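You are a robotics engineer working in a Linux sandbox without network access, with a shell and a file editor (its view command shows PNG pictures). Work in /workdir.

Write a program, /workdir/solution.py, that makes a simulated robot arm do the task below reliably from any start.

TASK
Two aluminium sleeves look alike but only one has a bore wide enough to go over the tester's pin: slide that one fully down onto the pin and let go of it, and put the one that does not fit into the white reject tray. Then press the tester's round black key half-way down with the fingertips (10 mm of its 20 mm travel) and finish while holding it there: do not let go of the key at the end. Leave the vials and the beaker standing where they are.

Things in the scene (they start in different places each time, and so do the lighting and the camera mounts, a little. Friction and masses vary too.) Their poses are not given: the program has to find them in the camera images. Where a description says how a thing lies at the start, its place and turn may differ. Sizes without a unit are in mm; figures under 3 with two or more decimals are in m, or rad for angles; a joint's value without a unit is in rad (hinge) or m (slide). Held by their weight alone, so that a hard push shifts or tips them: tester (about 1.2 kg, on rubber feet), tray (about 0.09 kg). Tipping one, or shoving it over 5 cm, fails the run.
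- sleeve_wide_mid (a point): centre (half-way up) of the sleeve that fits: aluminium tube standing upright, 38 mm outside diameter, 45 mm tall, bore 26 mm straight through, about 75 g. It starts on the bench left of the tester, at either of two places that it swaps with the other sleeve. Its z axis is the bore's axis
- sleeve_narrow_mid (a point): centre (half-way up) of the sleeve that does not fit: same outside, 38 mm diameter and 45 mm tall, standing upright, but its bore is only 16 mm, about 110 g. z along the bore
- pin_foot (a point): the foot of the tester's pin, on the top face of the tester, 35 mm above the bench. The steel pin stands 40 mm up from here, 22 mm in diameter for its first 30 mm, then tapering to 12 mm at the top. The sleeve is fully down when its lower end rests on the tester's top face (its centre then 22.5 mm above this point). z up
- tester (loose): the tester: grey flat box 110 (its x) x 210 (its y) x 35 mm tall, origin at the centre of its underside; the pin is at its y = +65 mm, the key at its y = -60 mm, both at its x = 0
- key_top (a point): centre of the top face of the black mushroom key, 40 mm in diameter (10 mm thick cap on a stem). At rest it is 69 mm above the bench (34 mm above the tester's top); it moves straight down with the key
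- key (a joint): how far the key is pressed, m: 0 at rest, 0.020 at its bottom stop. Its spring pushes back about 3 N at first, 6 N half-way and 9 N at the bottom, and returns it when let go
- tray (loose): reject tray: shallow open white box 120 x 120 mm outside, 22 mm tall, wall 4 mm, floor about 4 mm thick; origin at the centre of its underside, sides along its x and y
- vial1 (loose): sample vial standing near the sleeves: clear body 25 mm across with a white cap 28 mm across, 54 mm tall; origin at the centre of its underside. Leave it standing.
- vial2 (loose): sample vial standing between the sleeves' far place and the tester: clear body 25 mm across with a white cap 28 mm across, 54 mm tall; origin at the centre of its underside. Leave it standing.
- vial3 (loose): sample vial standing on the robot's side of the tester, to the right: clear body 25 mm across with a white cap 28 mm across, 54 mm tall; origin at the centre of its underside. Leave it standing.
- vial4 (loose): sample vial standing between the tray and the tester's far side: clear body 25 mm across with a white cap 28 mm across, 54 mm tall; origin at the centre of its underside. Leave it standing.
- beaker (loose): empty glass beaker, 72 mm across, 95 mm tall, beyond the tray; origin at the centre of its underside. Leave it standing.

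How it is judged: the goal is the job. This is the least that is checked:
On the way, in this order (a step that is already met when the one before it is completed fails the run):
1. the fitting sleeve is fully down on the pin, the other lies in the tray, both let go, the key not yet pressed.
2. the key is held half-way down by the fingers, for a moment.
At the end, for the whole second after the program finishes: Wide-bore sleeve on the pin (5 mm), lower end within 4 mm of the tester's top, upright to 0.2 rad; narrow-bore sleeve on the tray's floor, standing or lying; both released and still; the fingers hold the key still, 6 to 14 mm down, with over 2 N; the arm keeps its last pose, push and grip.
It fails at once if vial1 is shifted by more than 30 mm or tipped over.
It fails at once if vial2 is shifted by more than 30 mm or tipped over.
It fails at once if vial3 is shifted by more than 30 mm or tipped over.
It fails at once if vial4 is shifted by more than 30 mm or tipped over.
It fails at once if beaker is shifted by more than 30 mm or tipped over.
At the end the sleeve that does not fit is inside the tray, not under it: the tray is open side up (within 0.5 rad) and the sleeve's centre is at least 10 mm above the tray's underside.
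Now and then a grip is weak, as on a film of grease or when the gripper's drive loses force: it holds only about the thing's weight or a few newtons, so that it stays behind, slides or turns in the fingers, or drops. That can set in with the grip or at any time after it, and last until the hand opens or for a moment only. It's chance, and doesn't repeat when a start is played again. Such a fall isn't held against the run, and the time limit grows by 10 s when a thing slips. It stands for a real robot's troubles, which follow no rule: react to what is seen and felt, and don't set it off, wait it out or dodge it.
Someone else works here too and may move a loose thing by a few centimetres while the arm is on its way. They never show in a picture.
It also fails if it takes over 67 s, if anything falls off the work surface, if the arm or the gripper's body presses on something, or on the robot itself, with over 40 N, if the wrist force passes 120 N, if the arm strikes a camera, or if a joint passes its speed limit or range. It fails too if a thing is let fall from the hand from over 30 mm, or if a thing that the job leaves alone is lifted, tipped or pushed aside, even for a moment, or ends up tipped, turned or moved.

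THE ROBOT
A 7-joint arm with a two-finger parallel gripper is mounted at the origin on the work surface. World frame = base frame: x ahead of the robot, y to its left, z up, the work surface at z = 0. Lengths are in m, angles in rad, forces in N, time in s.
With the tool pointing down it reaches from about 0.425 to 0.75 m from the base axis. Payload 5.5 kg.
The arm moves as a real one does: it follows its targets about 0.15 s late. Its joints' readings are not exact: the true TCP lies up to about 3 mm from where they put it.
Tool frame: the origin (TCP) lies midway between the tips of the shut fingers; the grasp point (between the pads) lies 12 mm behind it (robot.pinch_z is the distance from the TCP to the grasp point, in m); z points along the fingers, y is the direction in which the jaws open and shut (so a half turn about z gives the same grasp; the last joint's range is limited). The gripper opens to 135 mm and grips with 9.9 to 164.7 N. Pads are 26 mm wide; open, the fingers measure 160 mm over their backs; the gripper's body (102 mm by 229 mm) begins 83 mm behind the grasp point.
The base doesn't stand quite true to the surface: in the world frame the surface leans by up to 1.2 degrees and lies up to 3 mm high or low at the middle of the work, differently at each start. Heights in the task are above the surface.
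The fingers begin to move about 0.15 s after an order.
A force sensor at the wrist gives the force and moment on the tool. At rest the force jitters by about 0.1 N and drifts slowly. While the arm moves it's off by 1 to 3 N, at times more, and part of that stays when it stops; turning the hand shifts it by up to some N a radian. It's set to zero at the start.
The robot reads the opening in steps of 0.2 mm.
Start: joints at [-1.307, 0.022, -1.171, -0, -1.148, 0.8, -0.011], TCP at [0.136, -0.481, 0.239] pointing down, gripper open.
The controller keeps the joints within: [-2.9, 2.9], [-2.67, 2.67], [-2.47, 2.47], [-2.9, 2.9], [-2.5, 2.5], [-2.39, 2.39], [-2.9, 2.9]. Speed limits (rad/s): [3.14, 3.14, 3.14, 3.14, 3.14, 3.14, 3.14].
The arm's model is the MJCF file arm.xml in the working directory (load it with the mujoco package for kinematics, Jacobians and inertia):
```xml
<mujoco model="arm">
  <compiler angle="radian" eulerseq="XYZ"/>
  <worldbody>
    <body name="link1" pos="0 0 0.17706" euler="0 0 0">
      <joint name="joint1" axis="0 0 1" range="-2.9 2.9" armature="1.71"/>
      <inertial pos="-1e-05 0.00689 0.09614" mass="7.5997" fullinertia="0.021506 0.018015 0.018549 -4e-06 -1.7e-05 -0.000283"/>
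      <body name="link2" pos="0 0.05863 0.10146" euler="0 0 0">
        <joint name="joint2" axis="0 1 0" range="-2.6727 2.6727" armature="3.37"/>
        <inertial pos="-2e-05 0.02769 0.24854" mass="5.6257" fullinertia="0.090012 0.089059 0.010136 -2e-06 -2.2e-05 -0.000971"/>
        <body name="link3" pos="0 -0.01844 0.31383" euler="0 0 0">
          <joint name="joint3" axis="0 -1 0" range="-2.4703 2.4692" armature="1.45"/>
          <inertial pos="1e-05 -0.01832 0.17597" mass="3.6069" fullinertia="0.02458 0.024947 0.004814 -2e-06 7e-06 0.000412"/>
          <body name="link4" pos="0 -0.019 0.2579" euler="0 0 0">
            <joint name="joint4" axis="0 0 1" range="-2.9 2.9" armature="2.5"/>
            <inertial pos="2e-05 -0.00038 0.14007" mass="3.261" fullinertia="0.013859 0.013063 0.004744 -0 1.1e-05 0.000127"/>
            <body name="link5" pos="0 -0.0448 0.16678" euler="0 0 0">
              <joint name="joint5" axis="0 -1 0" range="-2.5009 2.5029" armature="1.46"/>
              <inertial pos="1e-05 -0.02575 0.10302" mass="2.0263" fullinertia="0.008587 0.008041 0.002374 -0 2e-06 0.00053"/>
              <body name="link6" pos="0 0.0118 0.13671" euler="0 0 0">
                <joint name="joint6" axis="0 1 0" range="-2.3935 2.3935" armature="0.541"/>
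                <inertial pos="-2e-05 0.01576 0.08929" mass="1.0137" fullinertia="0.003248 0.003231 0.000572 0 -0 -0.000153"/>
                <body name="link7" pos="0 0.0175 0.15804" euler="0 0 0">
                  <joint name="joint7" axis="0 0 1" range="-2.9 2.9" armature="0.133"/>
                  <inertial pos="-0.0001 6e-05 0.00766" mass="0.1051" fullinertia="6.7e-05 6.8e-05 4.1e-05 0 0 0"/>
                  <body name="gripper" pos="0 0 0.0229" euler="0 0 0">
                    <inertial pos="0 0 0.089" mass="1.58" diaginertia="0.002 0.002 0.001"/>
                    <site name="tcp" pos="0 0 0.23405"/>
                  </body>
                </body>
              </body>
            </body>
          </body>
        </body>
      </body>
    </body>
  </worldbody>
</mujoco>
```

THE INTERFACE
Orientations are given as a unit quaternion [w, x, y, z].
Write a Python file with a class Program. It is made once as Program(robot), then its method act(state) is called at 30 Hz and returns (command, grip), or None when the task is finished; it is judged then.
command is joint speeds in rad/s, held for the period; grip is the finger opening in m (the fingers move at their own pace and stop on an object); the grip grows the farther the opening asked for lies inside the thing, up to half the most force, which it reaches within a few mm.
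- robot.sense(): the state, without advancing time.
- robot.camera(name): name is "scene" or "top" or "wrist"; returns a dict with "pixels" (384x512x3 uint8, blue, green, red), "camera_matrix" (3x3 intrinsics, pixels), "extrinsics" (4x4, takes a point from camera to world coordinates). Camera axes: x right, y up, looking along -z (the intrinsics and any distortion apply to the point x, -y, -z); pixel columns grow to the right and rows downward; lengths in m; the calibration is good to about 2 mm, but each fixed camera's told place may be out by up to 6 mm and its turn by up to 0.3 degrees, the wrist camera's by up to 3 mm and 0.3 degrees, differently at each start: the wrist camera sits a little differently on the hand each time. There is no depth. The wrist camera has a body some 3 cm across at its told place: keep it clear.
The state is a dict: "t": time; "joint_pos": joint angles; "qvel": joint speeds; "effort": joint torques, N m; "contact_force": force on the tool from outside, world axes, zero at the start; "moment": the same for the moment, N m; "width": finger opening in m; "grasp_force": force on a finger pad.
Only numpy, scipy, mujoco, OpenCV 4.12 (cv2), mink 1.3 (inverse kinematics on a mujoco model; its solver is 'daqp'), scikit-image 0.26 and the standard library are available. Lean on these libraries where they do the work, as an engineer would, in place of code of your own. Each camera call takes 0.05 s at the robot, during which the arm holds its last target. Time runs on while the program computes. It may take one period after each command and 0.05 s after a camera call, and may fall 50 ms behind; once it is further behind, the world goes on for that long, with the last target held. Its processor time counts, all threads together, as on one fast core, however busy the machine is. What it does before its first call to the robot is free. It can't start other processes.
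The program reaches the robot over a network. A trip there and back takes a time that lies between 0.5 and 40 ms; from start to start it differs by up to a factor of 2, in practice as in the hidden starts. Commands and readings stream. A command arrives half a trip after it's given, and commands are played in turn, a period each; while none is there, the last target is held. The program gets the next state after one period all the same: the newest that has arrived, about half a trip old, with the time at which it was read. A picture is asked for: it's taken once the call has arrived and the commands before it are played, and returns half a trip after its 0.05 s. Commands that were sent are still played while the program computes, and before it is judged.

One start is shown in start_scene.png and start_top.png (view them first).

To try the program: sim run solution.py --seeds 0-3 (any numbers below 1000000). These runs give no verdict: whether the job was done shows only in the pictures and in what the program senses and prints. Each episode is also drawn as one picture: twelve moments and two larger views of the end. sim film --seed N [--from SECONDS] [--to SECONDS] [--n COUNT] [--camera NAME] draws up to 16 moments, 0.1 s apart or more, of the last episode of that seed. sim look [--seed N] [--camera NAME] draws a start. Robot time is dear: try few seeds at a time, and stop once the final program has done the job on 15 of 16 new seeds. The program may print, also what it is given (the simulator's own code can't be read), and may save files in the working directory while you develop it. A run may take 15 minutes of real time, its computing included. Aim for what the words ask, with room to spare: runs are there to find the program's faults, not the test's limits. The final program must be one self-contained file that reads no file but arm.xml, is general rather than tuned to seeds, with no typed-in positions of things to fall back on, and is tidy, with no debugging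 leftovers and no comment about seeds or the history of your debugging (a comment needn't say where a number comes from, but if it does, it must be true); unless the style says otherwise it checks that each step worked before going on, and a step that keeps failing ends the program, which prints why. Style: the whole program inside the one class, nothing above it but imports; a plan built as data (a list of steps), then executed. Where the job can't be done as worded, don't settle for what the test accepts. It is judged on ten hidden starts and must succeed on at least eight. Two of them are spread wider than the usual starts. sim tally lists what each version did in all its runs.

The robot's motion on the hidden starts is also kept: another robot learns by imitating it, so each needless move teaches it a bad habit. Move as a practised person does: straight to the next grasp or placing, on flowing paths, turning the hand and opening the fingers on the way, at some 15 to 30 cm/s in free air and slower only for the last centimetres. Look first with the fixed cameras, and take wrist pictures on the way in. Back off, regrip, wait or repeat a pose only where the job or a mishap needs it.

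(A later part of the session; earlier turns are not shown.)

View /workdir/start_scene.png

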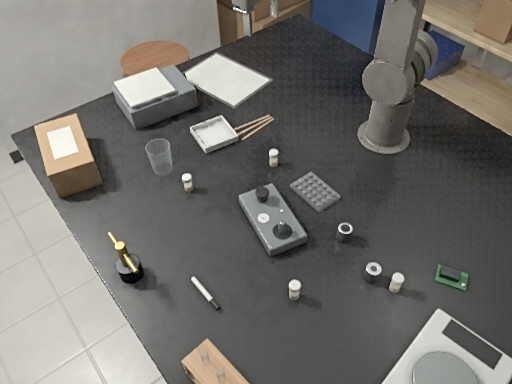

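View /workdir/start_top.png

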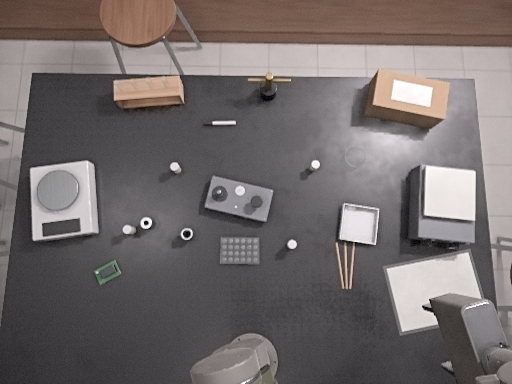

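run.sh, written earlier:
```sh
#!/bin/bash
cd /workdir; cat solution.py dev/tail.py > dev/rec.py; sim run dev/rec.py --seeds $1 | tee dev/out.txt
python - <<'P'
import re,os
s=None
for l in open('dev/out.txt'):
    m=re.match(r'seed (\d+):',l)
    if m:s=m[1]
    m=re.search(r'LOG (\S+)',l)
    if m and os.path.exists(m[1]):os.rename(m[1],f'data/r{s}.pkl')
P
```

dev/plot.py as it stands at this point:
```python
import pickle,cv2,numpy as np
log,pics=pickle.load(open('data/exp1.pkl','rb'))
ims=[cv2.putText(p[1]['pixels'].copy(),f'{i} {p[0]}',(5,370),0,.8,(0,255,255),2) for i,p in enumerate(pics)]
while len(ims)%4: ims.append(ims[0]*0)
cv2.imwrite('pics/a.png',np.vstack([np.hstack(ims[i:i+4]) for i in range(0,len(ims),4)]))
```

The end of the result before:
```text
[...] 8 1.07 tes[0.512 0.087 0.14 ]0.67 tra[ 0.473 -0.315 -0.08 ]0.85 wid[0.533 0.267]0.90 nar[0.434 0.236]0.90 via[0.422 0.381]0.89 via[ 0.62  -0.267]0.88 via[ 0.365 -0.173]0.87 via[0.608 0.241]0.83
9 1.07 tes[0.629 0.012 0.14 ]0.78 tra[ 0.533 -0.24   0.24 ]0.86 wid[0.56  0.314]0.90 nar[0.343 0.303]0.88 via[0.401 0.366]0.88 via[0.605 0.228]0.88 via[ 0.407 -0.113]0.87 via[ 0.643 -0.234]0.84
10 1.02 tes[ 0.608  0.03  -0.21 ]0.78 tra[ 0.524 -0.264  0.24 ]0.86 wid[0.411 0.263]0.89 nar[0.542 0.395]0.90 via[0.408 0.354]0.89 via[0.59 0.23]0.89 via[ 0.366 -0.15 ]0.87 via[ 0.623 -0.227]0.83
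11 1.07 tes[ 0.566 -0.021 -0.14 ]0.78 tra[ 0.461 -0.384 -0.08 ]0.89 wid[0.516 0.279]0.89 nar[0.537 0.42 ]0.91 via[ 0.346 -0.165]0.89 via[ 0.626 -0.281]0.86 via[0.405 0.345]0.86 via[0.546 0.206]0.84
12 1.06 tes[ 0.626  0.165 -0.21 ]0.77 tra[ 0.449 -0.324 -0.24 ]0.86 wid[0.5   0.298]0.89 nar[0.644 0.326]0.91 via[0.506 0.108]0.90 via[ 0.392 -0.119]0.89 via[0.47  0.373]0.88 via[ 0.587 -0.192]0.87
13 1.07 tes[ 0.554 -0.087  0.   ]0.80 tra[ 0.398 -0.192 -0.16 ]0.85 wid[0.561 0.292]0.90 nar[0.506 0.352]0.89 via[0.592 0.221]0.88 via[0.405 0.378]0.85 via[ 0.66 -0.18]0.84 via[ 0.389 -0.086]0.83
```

```bash
cd /workdir; cat > dev/show.py <<'E'
import pickle,sys,cv2,numpy as np
np.set_printoptions(precision=1,suppress=True,linewidth=200)
log,pics,notes=pickle.load(open(f'data/r{sys.argv[1]}.pkl','rb'))
if len(sys.argv)>2:
    a,b=map(float,sys.argv[2:4]);k=int(sys.argv[4]) if len(sys.argv)>4 else 1
    for i,(st,pos,tool,yaw,op) in enumerate(log):
        if a<=st['t']<=b and i%k==0: print('%.2f'%st['t'],pos*1e3,tool*1e3,'%.2f'%yaw,st['contact_force'],'w%.1f g%.1f'%(st['width']*1e3,st['grasp_force']))
else:
    print('\n'.join(n for n in notes if 'vial' not in n))
ims=[cv2.putText(p[1]['pixels'].copy(),f'{i} {p[2]["t"]:.1f}',(5,370),0,.8,(0,255,255),2) for i,p in enumerate(pics)][1:]
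while len(ims)%5: ims.append(ims[0]*0)
cv2.imwrite('pics/a.png',cv2.resize(np.vstack([np.hstack(ims[i:i+5]) for i in range(0,len(ims),5)]),None,fx=.75,fy=.75,interpolation=cv2.INTER_AREA))
E
dev/run.sh 0-1; python dev/show.py 1;  python dev/show.py 0
```

```text
seed 0: ran (21.21 s, 0.96 s of it while the program computed)
  peaks (forces smoothed over 0.04 s; joint_speed as a share of its limit): {'wrist_N': 13.35, 'joint_speed': 0.21}
  printed:
    touch -0.001729922459875119 [-1.6021 -0.4959  9.2445]
    on pin (array([-0.0005,  0.0001, -0.0016,  0.    ]), np.float64(0.74))
    touch -0.0022242939815120856 [ 0.1001 -0.3857  6.989 ]
    in tray (array([ 0.0012, -0.0006, -0.007 , -0.    ]), np.float64(0.5925925925925926))
    key 0.0010128807610028517 0.0092281365571861 5.486586902970837 2.7743517736416834
    Done after 19.9 s.
    LOG data/run_13436797_4559.pkl
seed 1: ran (12.17 s, 0.97 s of it while the program computed)
  peaks (forces smoothed over 0.04 s; joint_speed as a share of its limit): {'wrist_N': 3.42, 'joint_speed': 0.21}
  printed:
    7.6 s: could not slide it onto the pin: the tester is not where it was
    9.1 s: could not pick the wide sleeve: the wide sleeve is not where it was
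    9.7 s: could not pick the wide sleeve: the wide sleeve is not where it was
    10.3 s: could not pick the wide sleeve: the wide sleeve is not where it was
    10.8 s: could not pick the wide sleeve: the wide sleeve is not where it was
    Stopping: 'pick the wide sleeve' failed 4 times.
    LOG data/run_13428095_4560.pkl
seed 0 drawn, picture: /workdir/pics/film_19_0.png
seed 1 drawn, picture: /workdir/pics/film_19_1.png
2 run
3.99 pic3 wide sleeve rough 0.43 [ 0.4346  0.2818 -0.0007 -0.    ] d [ 8.0649 -9.2029 -0.7038] score 1.00 vis 0.47
4.08 pic3 narrow sleeve rough 0.01 none
4.38 pic4 wide sleeve rough 0.46 [ 0.4362  0.2833 -0.004  -0.    ] d [ 9.6665 -7.6749 -3.9679] score 1.00 vis 0.53
4.47 pic4 narrow sleeve rough 0.02 none
4.77 pic5 wide sleeve rough 0.91 [ 0.4357  0.2826 -0.0021 -0.    ] d [-0.4415 -0.724   1.8534] score 1.00 vis 1.00
6.94 pic7 tester rough 0.14 [0.6064 0.0299 0.0279 0.5348] d [-64.6327 -27.1189  27.8671] score 0.20 vis 0.90
7.29 pic8 tester rough 0.21 none
7.61 pic9 tester rough 0.32 [ 0.682   0.046  -0.0034  0.278 ] d [ 11.0154 -10.9554  -3.4178] score 1.00 vis 0.43
8.40 pic10 wide sleeve rough 0.12 [ 0.4524  0.3576 -0.0391 -0.    ] d [ 14.6334  76.6987 -36.8157] score 0.33 vis 1.00
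8.48 pic10 narrow sleeve rough 0.14 [ 0.4962  0.4056  0.0078 -0.    ] d [ 21.6626 -41.3557   7.8121] score 0.27 vis 0.83
8.75 pic11 wide sleeve rough 0.15 [ 0.4171  0.3546 -0.0311  0.    ] d [-20.6698  73.7284 -28.7862] score 0.29 vis 1.00
8.83 pic11 narrow sleeve rough 0.20 [ 0.4225  0.5563 -0.096   0.    ] d [-52.0213 109.3399 -96.0234] score 0.32 vis 0.78
9.13 pic12 wide sleeve rough 0.13 [0.4106 0.3358 0.0112 0.    ] d [-27.1728  54.9081  13.5297] score 0.36 vis 0.58
9.13 pic13 wide sleeve rough 0.14 [ 0.413   0.345  -0.0099  0.    ] d [-24.7281  64.0698  -7.5905] score 0.30 vis 0.56
9.28 pic13 narrow sleeve rough 0.06 none
9.44 pic14 wide sleeve rough 0.12 none
9.53 pic14 narrow sleeve rough 0.01 none
9.70 pic15 wide sleeve rough 0.10 [ 0.4123  0.3456 -0.0109  0.    ] d [-25.457   64.7504  -8.5741] score 0.37 vis 0.49
9.70 pic16 wide sleeve rough 0.11 [ 0.4467  0.2779 -0.003   0.    ] d [ 8.9626 -3.0248 -0.6618] score 0.22 vis 0.93
9.83 pic16 narrow sleeve rough 0.01 none
10.00 pic17 wide sleeve rough 0.10 [0.4436 0.2781 0.0061 0.    ] d [ 5.8727 -2.7699  8.411 ] score 0.32 vis 0.90
10.09 pic17 narrow sleeve rough 0.00 none
10.26 pic18 wide sleeve rough 0.10 none
10.26 pic19 wide sleeve rough 0.10 [0.4417 0.2802 0.0035 0.    ] d [ 3.9791 -0.744   5.7727] score 0.32 vis 0.94
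10.39 pic19 narrow sleeve rough 0.00 none
10.56 pic20 wide sleeve rough 0.11 [0.4477 0.2794 0.0008 0.    ] d [ 9.9469 -1.4948  3.1428] score 0.22 vis 0.89
10.65 pic20 narrow sleeve rough 0.00 none
10.82 pic21 wide sleeve rough 0.11 [ 0.4491  0.2832 -0.0043  0.    ] d [11.3462  2.2617 -1.94  ] score 0.21 vis 0.85
4.38 pic3 wide sleeve rough 0.10 none
4.47 pic3 narrow sleeve rough 0.94 [ 0.3919  0.1921 -0.     -0.    ] d [-1.6253 -2.8648 -0.0425] score 0.90 vis 1.00
4.78 pic4 wide sleeve rough 0.33 [ 0.493   0.3942  0.0058 -0.    ] d [-4.0285 -1.7619  5.8022] score 1.00 vis 0.36
4.86 pic4 narrow sleeve rough 0.19 [ 0.4162  0.2198  0.0454 -0.    ] d [24.3723 27.6533 45.3975] score 0.23 vis 0.83
5.16 pic5 wide sleeve rough 0.92 [ 0.4936  0.3947  0.004  -0.    ] d [-3.3565 -1.3478  4.0296] score 0.99 vis 1.00
7.27 pic7 tester rough 0.50 [ 0.5374  0.0713  0.0052 -0.285 ] d [-1.578  -0.7469  5.2465] score 0.94 vis 0.82
7.66 pic8 tester rough 0.63 [ 0.537   0.0706  0.0046 -0.2842] d [-0.415  -0.6781 -0.6483] score 0.99 vis 0.84
7.94 pic9 tester rough 0.65 [ 0.5367  0.0704  0.0042 -0.2845] d [-0.2613 -0.2147 -0.4063] score 1.00 vis 0.76
10.45 pic11 narrow sleeve rough 0.93 [ 0.3904  0.1929 -0.0007 -0.    ] d [-1.4978  0.7301 -0.6896] score 1.00 vis 1.00
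10.53 pic11 wide sleeve rough 0.59 [0.5563 0.1331 0.0348 0.    ] d [ 1.2712  0.3209 -4.4243] score 0.81 vis 0.75
10.80 pic12 narrow sleeve rough 0.94 [0.3915 0.1932 0.0024 0.    ] d [1.1021 0.3067 3.0926] score 0.99 vis 1.00
10.89 pic12 wide sleeve rough 0.13 none
11.22 pic13 narrow sleeve rough 0.92 [0.3915 0.1935 0.0042 0.    ] d [0.0019 0.3197 1.8697] score 1.00 vis 1.00
14.33 pic15 tray rough 0.29 [ 0.5426 -0.3458 -0.0042  0.1393] d [ 0.5541  2.2193 -4.2208] score 1.00 vis 0.33
14.68 pic16 tray rough 0.39 [ 0.5421 -0.3471  0.0097  0.1436] d [0.0976 0.8524 9.6873] score 1.00 vis 0.43
15.07 pic17 tray rough 0.55 [ 0.543  -0.3523 -0.0001  0.1473] d [ 0.9971 -4.3378 -0.1297] score 1.00 vis 0.61
17.98 pic19 tester rough 0.46 [ 0.5345  0.0693  0.0031 -0.2805] d [-2.2419 -1.0929 -1.1065] score 1.00 vis 0.50
18.33 pic20 tester rough 0.70 [ 0.5356  0.0701  0.0028 -0.2828] d [ 1.0816  0.802  -0.2846] score 0.92 vis 1.00
18.62 pic21 tester rough 0.51 [ 0.5368  0.0709  0.0006 -0.2812] d [ 1.1972  0.8661 -2.1904] score 0.85 vis 0.76
```

View /workdir/pics/a.png

```bash
cd /workdir; python dev/show.py 0 0 21 3; python dev/show.py 1 >/dev/null; cp pics/a.png pics/b.png;python dev/show.py 0 >/dev/null
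```

View /workdir/pics/b.png

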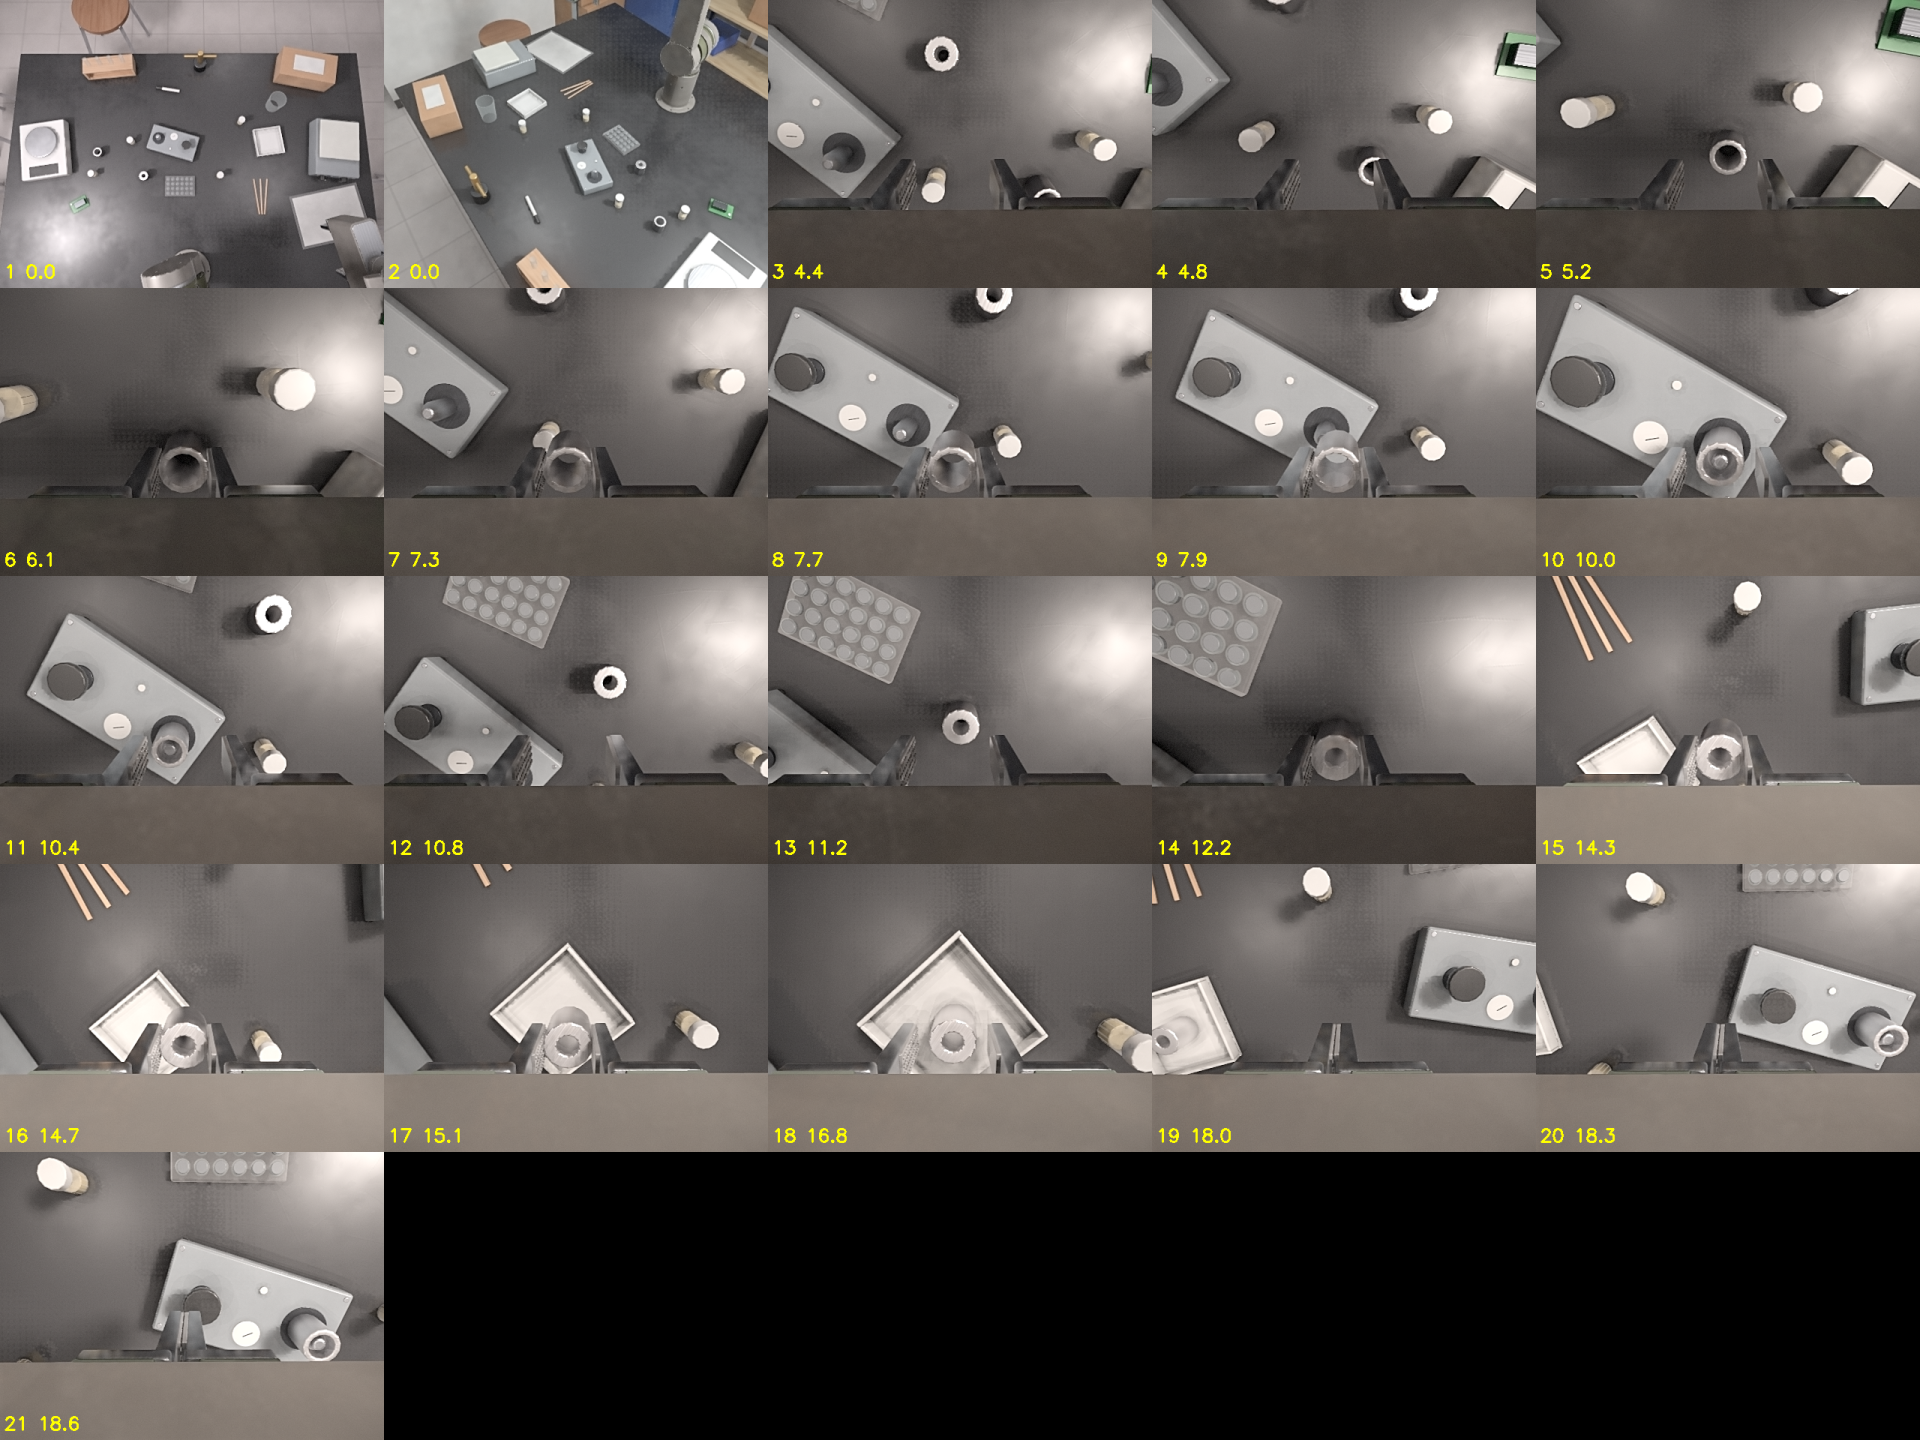

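```text
0.00 [ 135.6 -480.9  238. ] [ 135.6 -480.9  238. ] -1.30 [0. 0. 0.] w135.1 g0.0
1.22 [ 140.5 -475.4  234.7] [ 135.8 -481.8  239. ] -1.26 [ 0.3  0.4 -0.2] w135.1 g0.0
1.32 [ 152.6 -461.6  231.5] [ 137.2 -480.9  238. ] -1.20 [-2.1 -0.5 -0.2] w134.3 g0.0
1.42 [ 170.5 -441.3  228.3] [ 144.7 -473.6  235.2] -1.14 [-2.1 -1.2 -0.9] w119.5 g0.0
1.52 [ 189.  -420.5  225.1] [ 158.3 -457.4  231.8] -1.08 [-1.   0.5 -0.3] w100.0 g0.0
1.62 [ 207.4 -399.6  221.9] [ 175.6 -438.4  228.7] -1.02 [-1.5  0.6  0.5] w79.9 g0.0
1.72 [ 225.8 -378.8  218.7] [ 193.8 -418.   225.6] -0.96 [-0.9  1.4 -0.5] w64.7 g0.0
1.82 [ 244.2 -357.9  215.5] [ 212.3 -397.3  222.5] -0.90 [-2.   0.4 -1. ] w62.4 g0.0
1.92 [ 262.6 -337.1  212.4] [ 230.8 -376.5  219.3] -0.84 [-1.2  0.1  0.2] w62.1 g0.0
2.02 [ 281.  -316.2  209.2] [ 249.3 -355.6  216.1] -0.78 [-2.6 -0.1 -0.1] w61.9 g0.0
2.12 [ 299.5 -295.4  206.1] [ 267.8 -334.7  213. ] -0.72 [-3.7 -0.4  0.6] w61.9 g0.0
2.22 [ 317.9 -274.5  202.9] [ 286.3 -313.8  209.8] -0.66 [-4.6 -1.  -0. ] w61.9 g0.0
2.32 [ 335.4 -252.9  199.8] [ 304.8 -292.9  206.7] -0.61 [-3.9  0.7  1.2] w61.9 g0.0
2.42 [ 351.4 -230.1  196.7] [ 322.9 -271.7  203.5] -0.55 [-3.4 -0.4 -0.1] w61.9 g0.0
2.52 [ 365.8 -206.4  193.6] [ 339.6 -249.3  200.3] -0.49 [-4.6 -1.2 -0.5] w61.9 g0.0
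2.62 [ 378.7 -181.7  190.5] [ 354.9 -226.   197.1] -0.43 [-4.3 -1.1 -0.3] w61.9 g0.0
2.72 [ 389.9 -156.2  187.4] [ 368.5 -201.7  193.9] -0.38 [-4.1  0.5 -1.5] w61.9 g0.0
2.82 [ 399.4 -130.1  184.3] [ 380.5 -176.6  190.7] -0.32 [-4.5 -0.9 -0.1] w61.9 g0.0
2.92 [ 407.1 -103.3  181.2] [ 390.7 -150.7  187.5] -0.26 [-3.8 -1.3 -0.5] w61.9 g0.0
3.02 [413.1 -76.2 178.2] [ 399.3 -124.4  184.3] -0.20 [-5.9 -3.6  0.8] w61.9 g0.0
3.12 [417.9 -48.8 175.1] [406.9 -97.7 181.3] -0.15 [-4.9 -1.8 -0.6] w61.9 g0.0
3.22 [422.8 -21.4 172. ] [412.7 -70.6 178.3] -0.09 [-6.2 -3.2  0.4] w61.9 g0.0
3.32 [427.7   6.  168.9] [418.1 -43.4 176.5] -0.03 [-5.2 -4.  -0.5] w61.9 g0.0
3.42 [432.5  33.4 165.8] [423.5 -16.2 175.4] 0.02 [-7.4 -3.1  0.9] w61.9 g0.0
3.52 [437.4  60.8 162.7] [427.2  11.1 171.1] 0.08 [-5.7 -2.4 -0.6] w61.9 g0.0
3.62 [442.3  88.2 159.6] [430.1  38.2 165.8] 0.14 [-7.3 -3.9 -1.8] w61.9 g0.0
3.72 [447.2 115.6 156.6] [435.4  65.4 162.4] 0.20 [-7.2 -4.2 -0.5] w61.9 g0.0
3.82 [452.  143.  153.5] [441.7  92.8 159.5] 0.25 [-5.4 -4.1 -0.3] w61.9 g0.0
3.92 [456.9 170.4 150.4] [448.7 120.6 156.5] 0.31 [-6.6 -4.  -1.2] w61.9 g0.0
4.02 [461.8 197.8 147.3] [454.  148.1 153.6] 0.37 [-7.4 -3.3  0.4] w61.9 g0.0
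4.12 [466.6 225.2 144.2] [458.8 175.4 150.7] 0.42 [-6.3 -6.  -0.1] w61.9 g0.0
4.22 [471.5 252.6 141.1] [463.7 202.9 147.8] 0.48 [-6.6 -6.3  0.6] w61.9 g0.0
4.32 [476.4 280.  138.1] [468.6 230.3 144.9] 0.54 [-7.2 -5.4 -0.3] w61.9 g0.0
4.47 [481.3 307.4 135. ] [476.1 271.9 140.4] 0.59 [-6.1 -2.5 -1.3] w61.9 g0.0
4.58 [486.1 334.8 131.9] [478.9 290.6 138.3] 0.64 [-7.4 -7.1 -0.9] w61.9 g0.0
4.67 [490.2 358.  127.7] [483.3 314.1 136. ] 0.66 [-7.  -7.7 -0.2] w61.9 g0.0
4.78 [493.3 375.1 113.8] [488.  338.8 132.9] 0.67 [-7.5 -7.1  0.8] w61.9 g0.0
4.92 [495.3 386.6  95.4] [492.4 365.4 122.8] 0.67 [-6.7 -6.4  1.4] w61.9 g0.0
5.03 [496.5 393.   79.2] [493.6 377.  109.9] 0.67 [-6.2 -6.4  0.4] w61.9 g0.0
5.12 [496.9 395.5  67.5] [493.3 385.   94. ] 0.67 [-9.2 -7.3 -1.8] w61.9 g0.0
5.28 [494.4 394.9  52.6] [498.2 395.2  76.1] 0.67 [-6.1 -6.7 -0.5] w61.9 g0.0
5.38 [493.7 394.7  39.6] [497.  395.8  65.2] 0.67 [-7.  -6.3  0.6] w61.9 g0.0
5.48 [493.7 394.7  30. ] [495.4 395.5  51.5] 0.67 [-7.3 -7.4 -0.6] w61.9 g0.0
5.58 [493.6 394.7  24.9] [494.5 395.1  39.2] 0.67 [-7.5 -7.  -0.5] w61.9 g0.0
5.68 [493.6 394.7  23.3] [494.1 395.   30.6] 0.67 [-6.7 -6.9 -0.4] w61.9 g0.0
5.78 [493.6 394.7  23.3] [494.1 394.9  26.1] 0.67 [-6.8 -7.2 -0.5] w61.9 g0.0
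5.88 [493.6 394.7  23.3] [494.1 395.   24.6] 0.67 [-6.8 -6.9 -0.3] w61.3 g0.0
5.98 [493.6 394.7  23.3] [494.2 395.1  24.3] 0.67 [-6.9 -6.8 -0.2] w46.5 g0.0
6.08 [493.6 394.7  23.3] [494.3 395.2  24.2] 0.67 [-7.1 -7.1  1.3] w37.1 g82.3
6.23 [493.6 394.7  30.7] [494.3 395.2  24.2] 0.67 [-7.2 -7.1  1.6] w37.1 g82.3
6.33 [493.6 394.7  48.3] [494.3 395.2  24.2] 0.67 [-7.  -7.2  1.3] w37.1 g82.3
6.43 [493.6 394.7  68.3] [494.6 395.5  29.6] 0.67 [-7.1 -6.8 -4.1] w37.1 g82.3
6.53 [493.6 394.7  88.3] [493.2 394.3  47. ] 0.67 [-8.3 -8.1 -1.9] w37.1 g82.3
6.63 [495.2 388.4 105.1] [494.1 395.1  69.4] 0.64 [-6.9 -6.7 -1. ] w37.1 g82.3
6.73 [499.3 371.4 115.6] [494.  394.6  90.3] 0.59 [-7.9 -5.6  0. ] w37.1 g82.3
6.83 [505.6 345.6 121.9] [495.7 385.8 106. ] 0.54 [-7.1 -5.2  0.1] w37.1 g82.3
6.93 [512.2 318.6 124.4] [502.6 367.5 119.1] 0.49 [-6.7 -4.8  1.2] w37.1 g82.3
7.03 [518.8 291.4 124.9] [508.6 342.1 126.8] 0.44 [-6.  -6.5  0.1] w37.1 g82.3
7.13 [525.4 264.2 125. ] [513.  314.  129.3] 0.39 [-8.1 -5.4  0.3] w37.1 g82.3
7.23 [532. 237. 125.] [520.  287.1 130.1] 0.34 [-7.  -3.9 -1.5] w37.1 g82.3
7.39 [538.2 210.  128.7] [529.1 248.9 130.4] 0.29 [-7.5 -4.6 -0. ] w37.1 g82.3
7.49 [544.2 183.9 130. ] [533.8 229.2 132. ] 0.25 [-7.5 -3.1 -0.1] w37.1 g82.3
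7.59 [548.9 163.5 128.3] [539.4 205.2 134.1] 0.24 [-6.9 -4.6 -1.2] w37.1 g82.3
7.74 [552.  148.7 122.9] [546.9 172.7 133.8] 0.24 [-6.8 -6.  -0.7] w37.1 g82.3
7.84 [553.9 139.3 116.6] [550.3 159.6 130.2] 0.24 [-6.4 -4.2 -0.2] w37.1 g82.3
7.94 [554.8 134.6 109. ] [552.2 148.  123.8] 0.24 [-7.2 -4.7 -0.4] w37.1 g82.3
8.09 [555.  133.  102.2] [552.6 137.5 114.1] 0.23 [-6.9 -4.1 -0.4] w37.1 g82.3
8.19 [555.  132.8  97.5] [553.  134.5 108.2] 0.23 [-7.1 -4.3 -1.1] w37.1 g82.3
8.29 [555.  132.8  92.5] [554.5 133.5 103.3] 0.23 [-6.7 -4.5 -1. ] w37.1 g82.3
8.39 [555.  132.8  87.5] [555.3 133.2  99. ] 0.23 [-7.2 -4.5 -0.7] w37.1 g82.3
8.49 [555.  132.8  82.5] [555.9 133.2  94.9] 0.23 [-6.8 -4.3 -0.7] w37.1 g82.3
8.59 [555.  132.8  77.5] [556.2 133.2  89.8] 0.23 [-6.8 -4.4 -1.4] w37.1 g82.3
8.69 [555.  132.8  72.5] [555.9 133.1  83.8] 0.23 [-7.2 -4.5 -1.2] w37.1 g82.3
8.79 [555.  132.8  67.5] [555.7 133.   77.9] 0.23 [-6.4 -4.3 -1.2] w37.1 g82.3
8.89 [555.  132.8  63. ] [555.6 133.   72.4] 0.23 [-7.2 -4.5 -1.1] w37.1 g82.3
8.99 [555.  132.8  60.4] [555.5 132.9  67.3] 0.23 [-7.2 -4.9 -0.7] w37.1 g82.3
9.09 [555.  132.8  59. ] [555.5 132.9  63.4] 0.23 [-7.6 -4.8 -1.1] w37.1 g82.3
9.19 [555.  132.8  57.8] [555.5 132.9  61. ] 0.23 [-6.9 -4.8 -1. ] w37.1 g82.3
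9.29 [555.  132.8  56.6] [555.5 132.9  59.5] 0.23 [-6.7 -4.5 -1. ] w37.1 g82.3
9.39 [555.  132.8  55.4] [555.6 132.9  58.2] 0.23 [-7.1 -4.2 -0.9] w37.1 g82.3
9.49 [555.  132.8  54.2] [555.6 132.9  57. ] 0.23 [-7.  -4.4 -1.2] w37.1 g82.3
9.59 [555.  132.8  56.8] [555.7 133.   56.7] 0.23 [-9.4 -5.4 12.9] w37.1 g82.4
9.69 [555.  132.8  56.8] [555.8 133.   56.7] 0.23 [-7.5 -5.8  9.8] w37.9 g7.8
9.79 [555.  132.8  60.5] [555.7 133.   56.7] 0.23 [-7.1 -4.5 -0.2] w52.1 g0.0
9.89 [555.  132.8  75.1] [555.7 133.   56.6] 0.23 [-7.4 -4.7 -0.6] w57.3 g0.0
9.99 [555.  132.8  95.1] [557.1 133.3  60.5] 0.23 [-6.9 -3.6 -2.3] w57.9 g0.0
10.15 [548.1 135.3 110.7] [555.5 132.9  83.9] 0.27 [-6.5 -3.4 -0.2] w58.0 g0.0
10.25 [530.9 141.5 120.7] [553.7 132.5  98.1] 0.31 [-6.5 -5.2 -0. ] w58.8 g0.0
10.35 [505.6 150.7 126.5] [545.5 135.5 113.4] 0.35 [-5.4 -6.4  0.4] w61.6 g0.0
10.45 [479.4 160.3 128.7] [526.4 142.4 125.3] 0.39 [-5.8 -3.9  0.2] w61.9 g0.0
10.60 [453.1 169.9 129.1] [494.3 153.1 132. ] 0.43 [-5.6 -6.1  0.3] w61.9 g0.0
10.70 [430.  178.4 129.2] [473.5 161.2 133.3] 0.45 [-5.4 -6.1  1.4] w61.9 g0.0
10.80 [412.8 184.8 121.9] [449.7 169.9 133.8] 0.46 [-8.6 -6.7  0.6] w61.9 g0.0
10.96 [401.3 189.3 104.2] [423.2 179.6 130.3] 0.46 [-6.3 -5.6  0.7] w61.9 g0.0
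11.06 [394.8 191.9  86.3] [412.  184.2 120.5] 0.46 [-6.9 -5.2  1.3] w61.9 g0.0
11.16 [392.1 192.9  72.9] [402.3 187.6 104.6] 0.46 [-8.2 -4.5 -1. ] w61.9 g0.0
11.31 [391.6 193.4  59.7] [392.1 189.1  82.3] 0.46 [-8.3 -6.4 -1.2] w61.9 g0.0
11.41 [391.5 193.5  45.3] [392.3 191.1  72.1] 0.46 [-6.7 -6.3 -0.7] w61.9 g0.0
11.51 [391.5 193.5  34.1] [393.3 192.9  60.5] 0.46 [-7.5 -5.8 -0.2] w61.9 g0.0
11.61 [391.5 193.5  26.9] [393.5 193.7  47.6] 0.46 [-7.6 -5.9 -0.2] w61.9 g0.0
11.71 [391.5 193.5  24. ] [392.8 193.8  36.2] 0.46 [-7.  -5.9 -0.7] w61.9 g0.0
11.81 [391.5 193.5  23.6] [392.3 193.8  29.1] 0.46 [-7.2 -5.8 -0.8] w61.9 g0.0
11.91 [391.5 193.5  23.6] [392.1 193.8  25.9] 0.46 [-6.5 -5.7 -0.3] w61.9 g0.0
12.01 [391.5 193.5  23.6] [392.1 193.8  24.8] 0.46 [-6.7 -5.9 -0.6] w57.6 g0.0
12.11 [391.5 193.5  23.6] [392.2 193.9  24.5] 0.46 [-6.7 -5.8 -0.3] w40.1 g0.0
12.21 [391.5 193.5  24.8] [392.3 194.   24.4] 0.46 [-8.1 -6.4  5.2] w37.1 g82.3
12.37 [391.5 193.5  35.8] [392.6 194.1  24.4] 0.46 [-8.1 -6.2  6.2] w37.1 g82.3
12.47 [391.5 193.5  55.3] [393.  194.3  24.9] 0.46 [-7.1 -4.9 -4. ] w37.1 g82.3
12.57 [391.8 192.3  75.3] [391.9 193.7  36. ] 0.45 [-7.4 -4.2 -3.2] w37.1 g82.3
12.67 [394.7 181.7  92. ] [391.5 193.6  56.1] 0.40 [-8.  -6.1 -1.6] w37.1 g82.3
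12.77 [400.5 160.9 106.8] [393.2 190.4  76. ] 0.35 [-8.  -3.4 -1.1] w37.1 g82.3
12.87 [407.4 136.2 118. ] [397.1 177.1  93.6] 0.29 [-8.1 -4.  -1. ] w37.1 g82.3
12.97 [414.6 110.2 125.2] [403.3 156.7 107.6] 0.24 [-6.5 -4.5  0.3] w37.1 g82.3
13.07 [422.   83.4 128.3] [410.2 132.5 117.9] 0.19 [-6.5 -3.5 -0.8] w37.1 g82.3
13.17 [429.5  56.4 129.1] [417.5 106.6 124.3] 0.13 [-7.7 -4.3 -0.7] w37.1 g82.3
13.27 [437.   29.4 129.2] [425.1  80.  128.9] 0.08 [-7.6 -3.  -1.9] w37.1 g82.3
13.37 [444.5   2.4 129.2] [431.4  53.  131.6] 0.03 [-6.2 -3.2 -1.9] w37.1 g82.3
13.47 [451.9 -24.5 129.2] [437.7  26.  132.1] -0.03 [-7.8 -3.1 -0.7] w37.1 g82.3
13.57 [459.4 -51.5 129.2] [445.6  -0.8 132.4] -0.08 [-7.  -2.7 -1.9] w37.1 g82.3
13.67 [466.9 -78.5 129.2] [453.1 -27.7 132.5] -0.13 [-6.1 -2.5 -1.4] w37.1 g82.3
13.77 [ 474.4 -105.5  129.2] [460.7 -54.5 132.6] -0.19 [-6.8 -2.8 -0.3] w37.1 g82.3
13.87 [ 481.9 -132.5  129.2] [468.3 -81.4 132.7] -0.24 [-7.2 -2.1 -1.4] w37.1 g82.3
13.97 [ 489.4 -159.4  129.2] [ 475.9 -108.3  132.8] -0.29 [-7.  -1.9 -0. ] w37.1 g82.3
14.07 [ 496.8 -186.4  129.2] [ 483.5 -135.2  133. ] -0.35 [-5.5 -0.8 -0.6] w37.1 g82.3
14.17 [ 504.3 -213.4  129.2] [ 491.1 -162.1  133.1] -0.40 [-5.6 -0.9 -0.5] w37.1 g82.3
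14.27 [ 511.8 -240.4  129.2] [ 498.7 -189.   133.3] -0.45 [-5.5 -2.5 -2. ] w37.1 g82.3
14.42 [ 519.3 -267.4  129.2] [ 509.9 -228.3  133.4] -0.51 [-3.7 -4.  -2. ] w37.1 g82.3
14.52 [ 526.6 -293.8  129.2] [ 514.9 -247.8  133.5] -0.55 [-4.9  0.8 -1.1] w37.1 g82.3
14.62 [ 532.5 -315.1  126.4] [ 521.7 -271.   133.7] -0.56 [-4.8 -1.2 -1.6] w37.1 g82.3
14.78 [ 536.8 -330.6  113.2] [ 531.6 -305.7  130.9] -0.57 [-3.2 -3.2 -0.6] w37.1 g82.3
14.88 [ 539.6 -340.7   96.3] [ 534.9 -318.6  124.9] -0.57 [-4.3 -1.3 -0.5] w37.1 g82.3
14.97 [ 541.1 -345.9   81.9] [ 536.4 -329.8  111.1] -0.57 [-4.2 -1.  -1.2] w37.1 g82.3
15.07 [ 541.9 -349.1   70.6] [ 538.3 -338.7   96.5] -0.57 [-5.2 -0.6 -1.9] w37.1 g82.3
15.22 [ 542.5 -351.7   57.8] [ 542.9 -347.3   81.3] -0.57 [-4.  -0.3 -1. ] w37.1 g82.3
15.32 [ 542.6 -352.3   45.7] [ 543.3 -350.2   70.1] -0.58 [-4.9 -0.5 -1.6] w37.1 g82.3
15.43 [ 542.6 -352.3   36.7] [ 543.4 -351.9   56.9] -0.58 [-3.3 -0.7 -1.6] w37.1 g82.3
15.53 [ 542.6 -352.3   31.2] [ 543.1 -352.3   45.3] -0.58 [-4.4 -1.  -2.4] w37.1 g82.3
15.62 [ 542.6 -352.3   28. ] [ 543.  -352.4   36.9] -0.58 [-3.1 -0.4 -2. ] w37.1 g82.3
15.72 [ 542.6 -352.3   25.9] [ 543.1 -352.5   31.8] -0.58 [-3.4 -0.3 -1.6] w37.1 g82.3
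15.82 [ 542.6 -352.3   24.5] [ 543.2 -352.6   28.6] -0.58 [-4.3 -0.4 -1.9] w37.1 g82.3
15.93 [ 542.6 -352.3   23.3] [ 543.2 -352.6   26.6] -0.58 [-4.3 -0.1 -2.1] w37.1 g82.3
16.02 [ 542.6 -352.3   22.1] [ 543.2 -352.6   25.1] -0.58 [-4.2 -0.6 -1.4] w37.1 g82.3
16.12 [ 542.6 -352.3   20.9] [ 543.2 -352.6   23.8] -0.58 [-4.2 -0.3 -1.7] w37.1 g82.3
16.23 [ 542.6 -352.3   19.7] [ 543.2 -352.6   22.5] -0.58 [-4.1 -0.5 -1.6] w37.1 g82.3
16.32 [ 542.6 -352.3   21.8] [ 543.4 -352.8   21.7] -0.58 [-5.3 -0.2  7.8] w37.1 g82.3
16.43 [ 542.6 -352.3   21.8] [ 543.4 -352.8   21.7] -0.58 [-5.7  0.2  7.9] w37.1 g82.3
16.52 [ 542.6 -352.3   23. ] [ 543.1 -353.2   21.7] -0.58 [-4.3 -0.3  0.6] w46.6 g0.0
16.62 [ 542.6 -352.3   34. ] [ 543.1 -353.2   21.6] -0.58 [-4.2 -0.3  0. ] w56.5 g0.0
16.73 [ 542.6 -352.3   53.4] [ 543.7 -353.6   22.8] -0.58 [-4.1  0.1 -2.3] w57.9 g0.0
16.88 [ 542.6 -352.3   73.4] [ 542.2 -352.6   41.9] -0.58 [-4.  -0.8  1.2] w58.0 g0.0
16.98 [ 542.2 -345.    92.2] [ 542.9 -353.1   58.1] -0.54 [-4.4 -0.8 -0.9] w58.0 g0.0
17.07 [ 541.1 -326.7  106.9] [ 541.8 -352.1   76.8] -0.49 [-3.8 -3.1  0.9] w48.4 g0.0
17.18 [ 539.5 -301.1  118.1] [ 540.8 -342.4   94.7] -0.44 [-5.9 -1.6 -1. ] w29.6 g0.0
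17.27 [ 537.8 -274.1  125.2] [ 542.8 -324.3  112.9] -0.39 [-3.3 -2.5  1.7] w9.5 g0.0
17.38 [ 536.  -246.4  128.4] [ 540.3 -298.6  124.3] -0.34 [-4.9 -2.  -0.6] w1.1 g0.0
17.48 [ 534.3 -218.5  129.1] [ 536.7 -270.6  130.6] -0.29 [-4.4 -0.4 -1. ] w0.5 g0.0
17.57 [ 532.6 -190.5  129.2] [ 535.4 -243.1  133.6] -0.24 [-5.7 -0.4 -1.1] w0.5 g0.0
17.68 [ 530.8 -162.6  129.2] [ 533.8 -215.2  134.5] -0.19 [-6.5 -0.4 -0.3] w0.5 g0.0
17.77 [ 529.1 -134.6  129.2] [ 532.2 -187.2  134.8] -0.15 [-6.2 -1.5 -0.7] w0.5 g0.0
17.88 [ 527.3 -106.7  129.2] [ 530.6 -159.3  134.9] -0.10 [-5.3 -1.4 -0.9] w0.5 g0.0
17.98 [525.4 -78.8 128.7] [ 529.  -131.3  134.9] -0.05 [-7.  -1.6  0.5] w0.5 g0.0
18.13 [523.1 -50.9 128.1] [526.6 -95.4 134.8] -0.00 [-7.2 -3.7 -0.5] w0.5 g0.0
18.23 [521.1 -27.3 127.1] [525.1 -73.2 134.2] 0.01 [-7.2 -4.7 -0.9] w0.5 g0.0
18.33 [519.9  -9.7 117.7] [523.1 -48.8 133.6] 0.02 [-6.1 -2.7  1.4] w0.5 g0.0
18.48 [519.3   2.3 105.8] [521.2 -22.  127.5] 0.02 [-6.4 -3.6  0.4] w0.5 g0.0
18.58 [519.    9.1  94.7] [519.2  -8.9 117.3] 0.02 [-6.6 -2.3  0.2] w0.5 g0.0
18.74 [519.9  12.4  84.5] [518.1   4.9 101.4] 0.03 [-6.9 -3.   0.1] w0.5 g0.0
18.84 [520.1  13.2  77.5] [519.9   9.1  95.2] 0.03 [-7.5 -2.3  0.6] w0.5 g0.0
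18.94 [520.1  13.3  74.1] [521.   11.4  87.2] 0.03 [-6.  -2.8 -0.5] w0.5 g0.0
19.04 [520.1  13.3  71.1] [520.8  12.3  80.2] 0.03 [-6.7 -3.5 -0.5] w0.5 g0.0
19.14 [520.1  13.3  68.1] [520.7  12.6  75.5] 0.03 [-6.8 -3.3 -0.1] w0.5 g0.0
19.24 [520.1  13.3  65.1] [520.7  12.7  71.7] 0.03 [-7.1 -2.8 -0. ] w0.5 g0.0
19.34 [520.1  13.3  62.1] [520.7  12.8  68.6] 0.03 [-7.5 -3.2  2.6] w0.5 g1.8
19.44 [520.1  13.3  60.8] [520.7  12.8  65.5] 0.03 [-7.5 -2.7  3.9] w0.5 g2.2
19.54 [520.1  13.3  60.7] [520.7  12.8  63. ] 0.03 [-7.1 -2.6  5. ] w0.5 g2.6
19.64 [520.1  13.3  60.7] [520.7  12.8  61.9] 0.03 [-7.1 -2.   5.5] w0.5 g2.7
19.74 [520.1  13.3  60.7] [520.7  12.8  61.6] 0.03 [-7.4 -2.3  5.8] w0.5 g2.7
19.84 [520.1  13.3  60.7] [520.7  12.8  61.5] 0.03 [-7.5 -2.2  5.7] w0.5 g2.8
```

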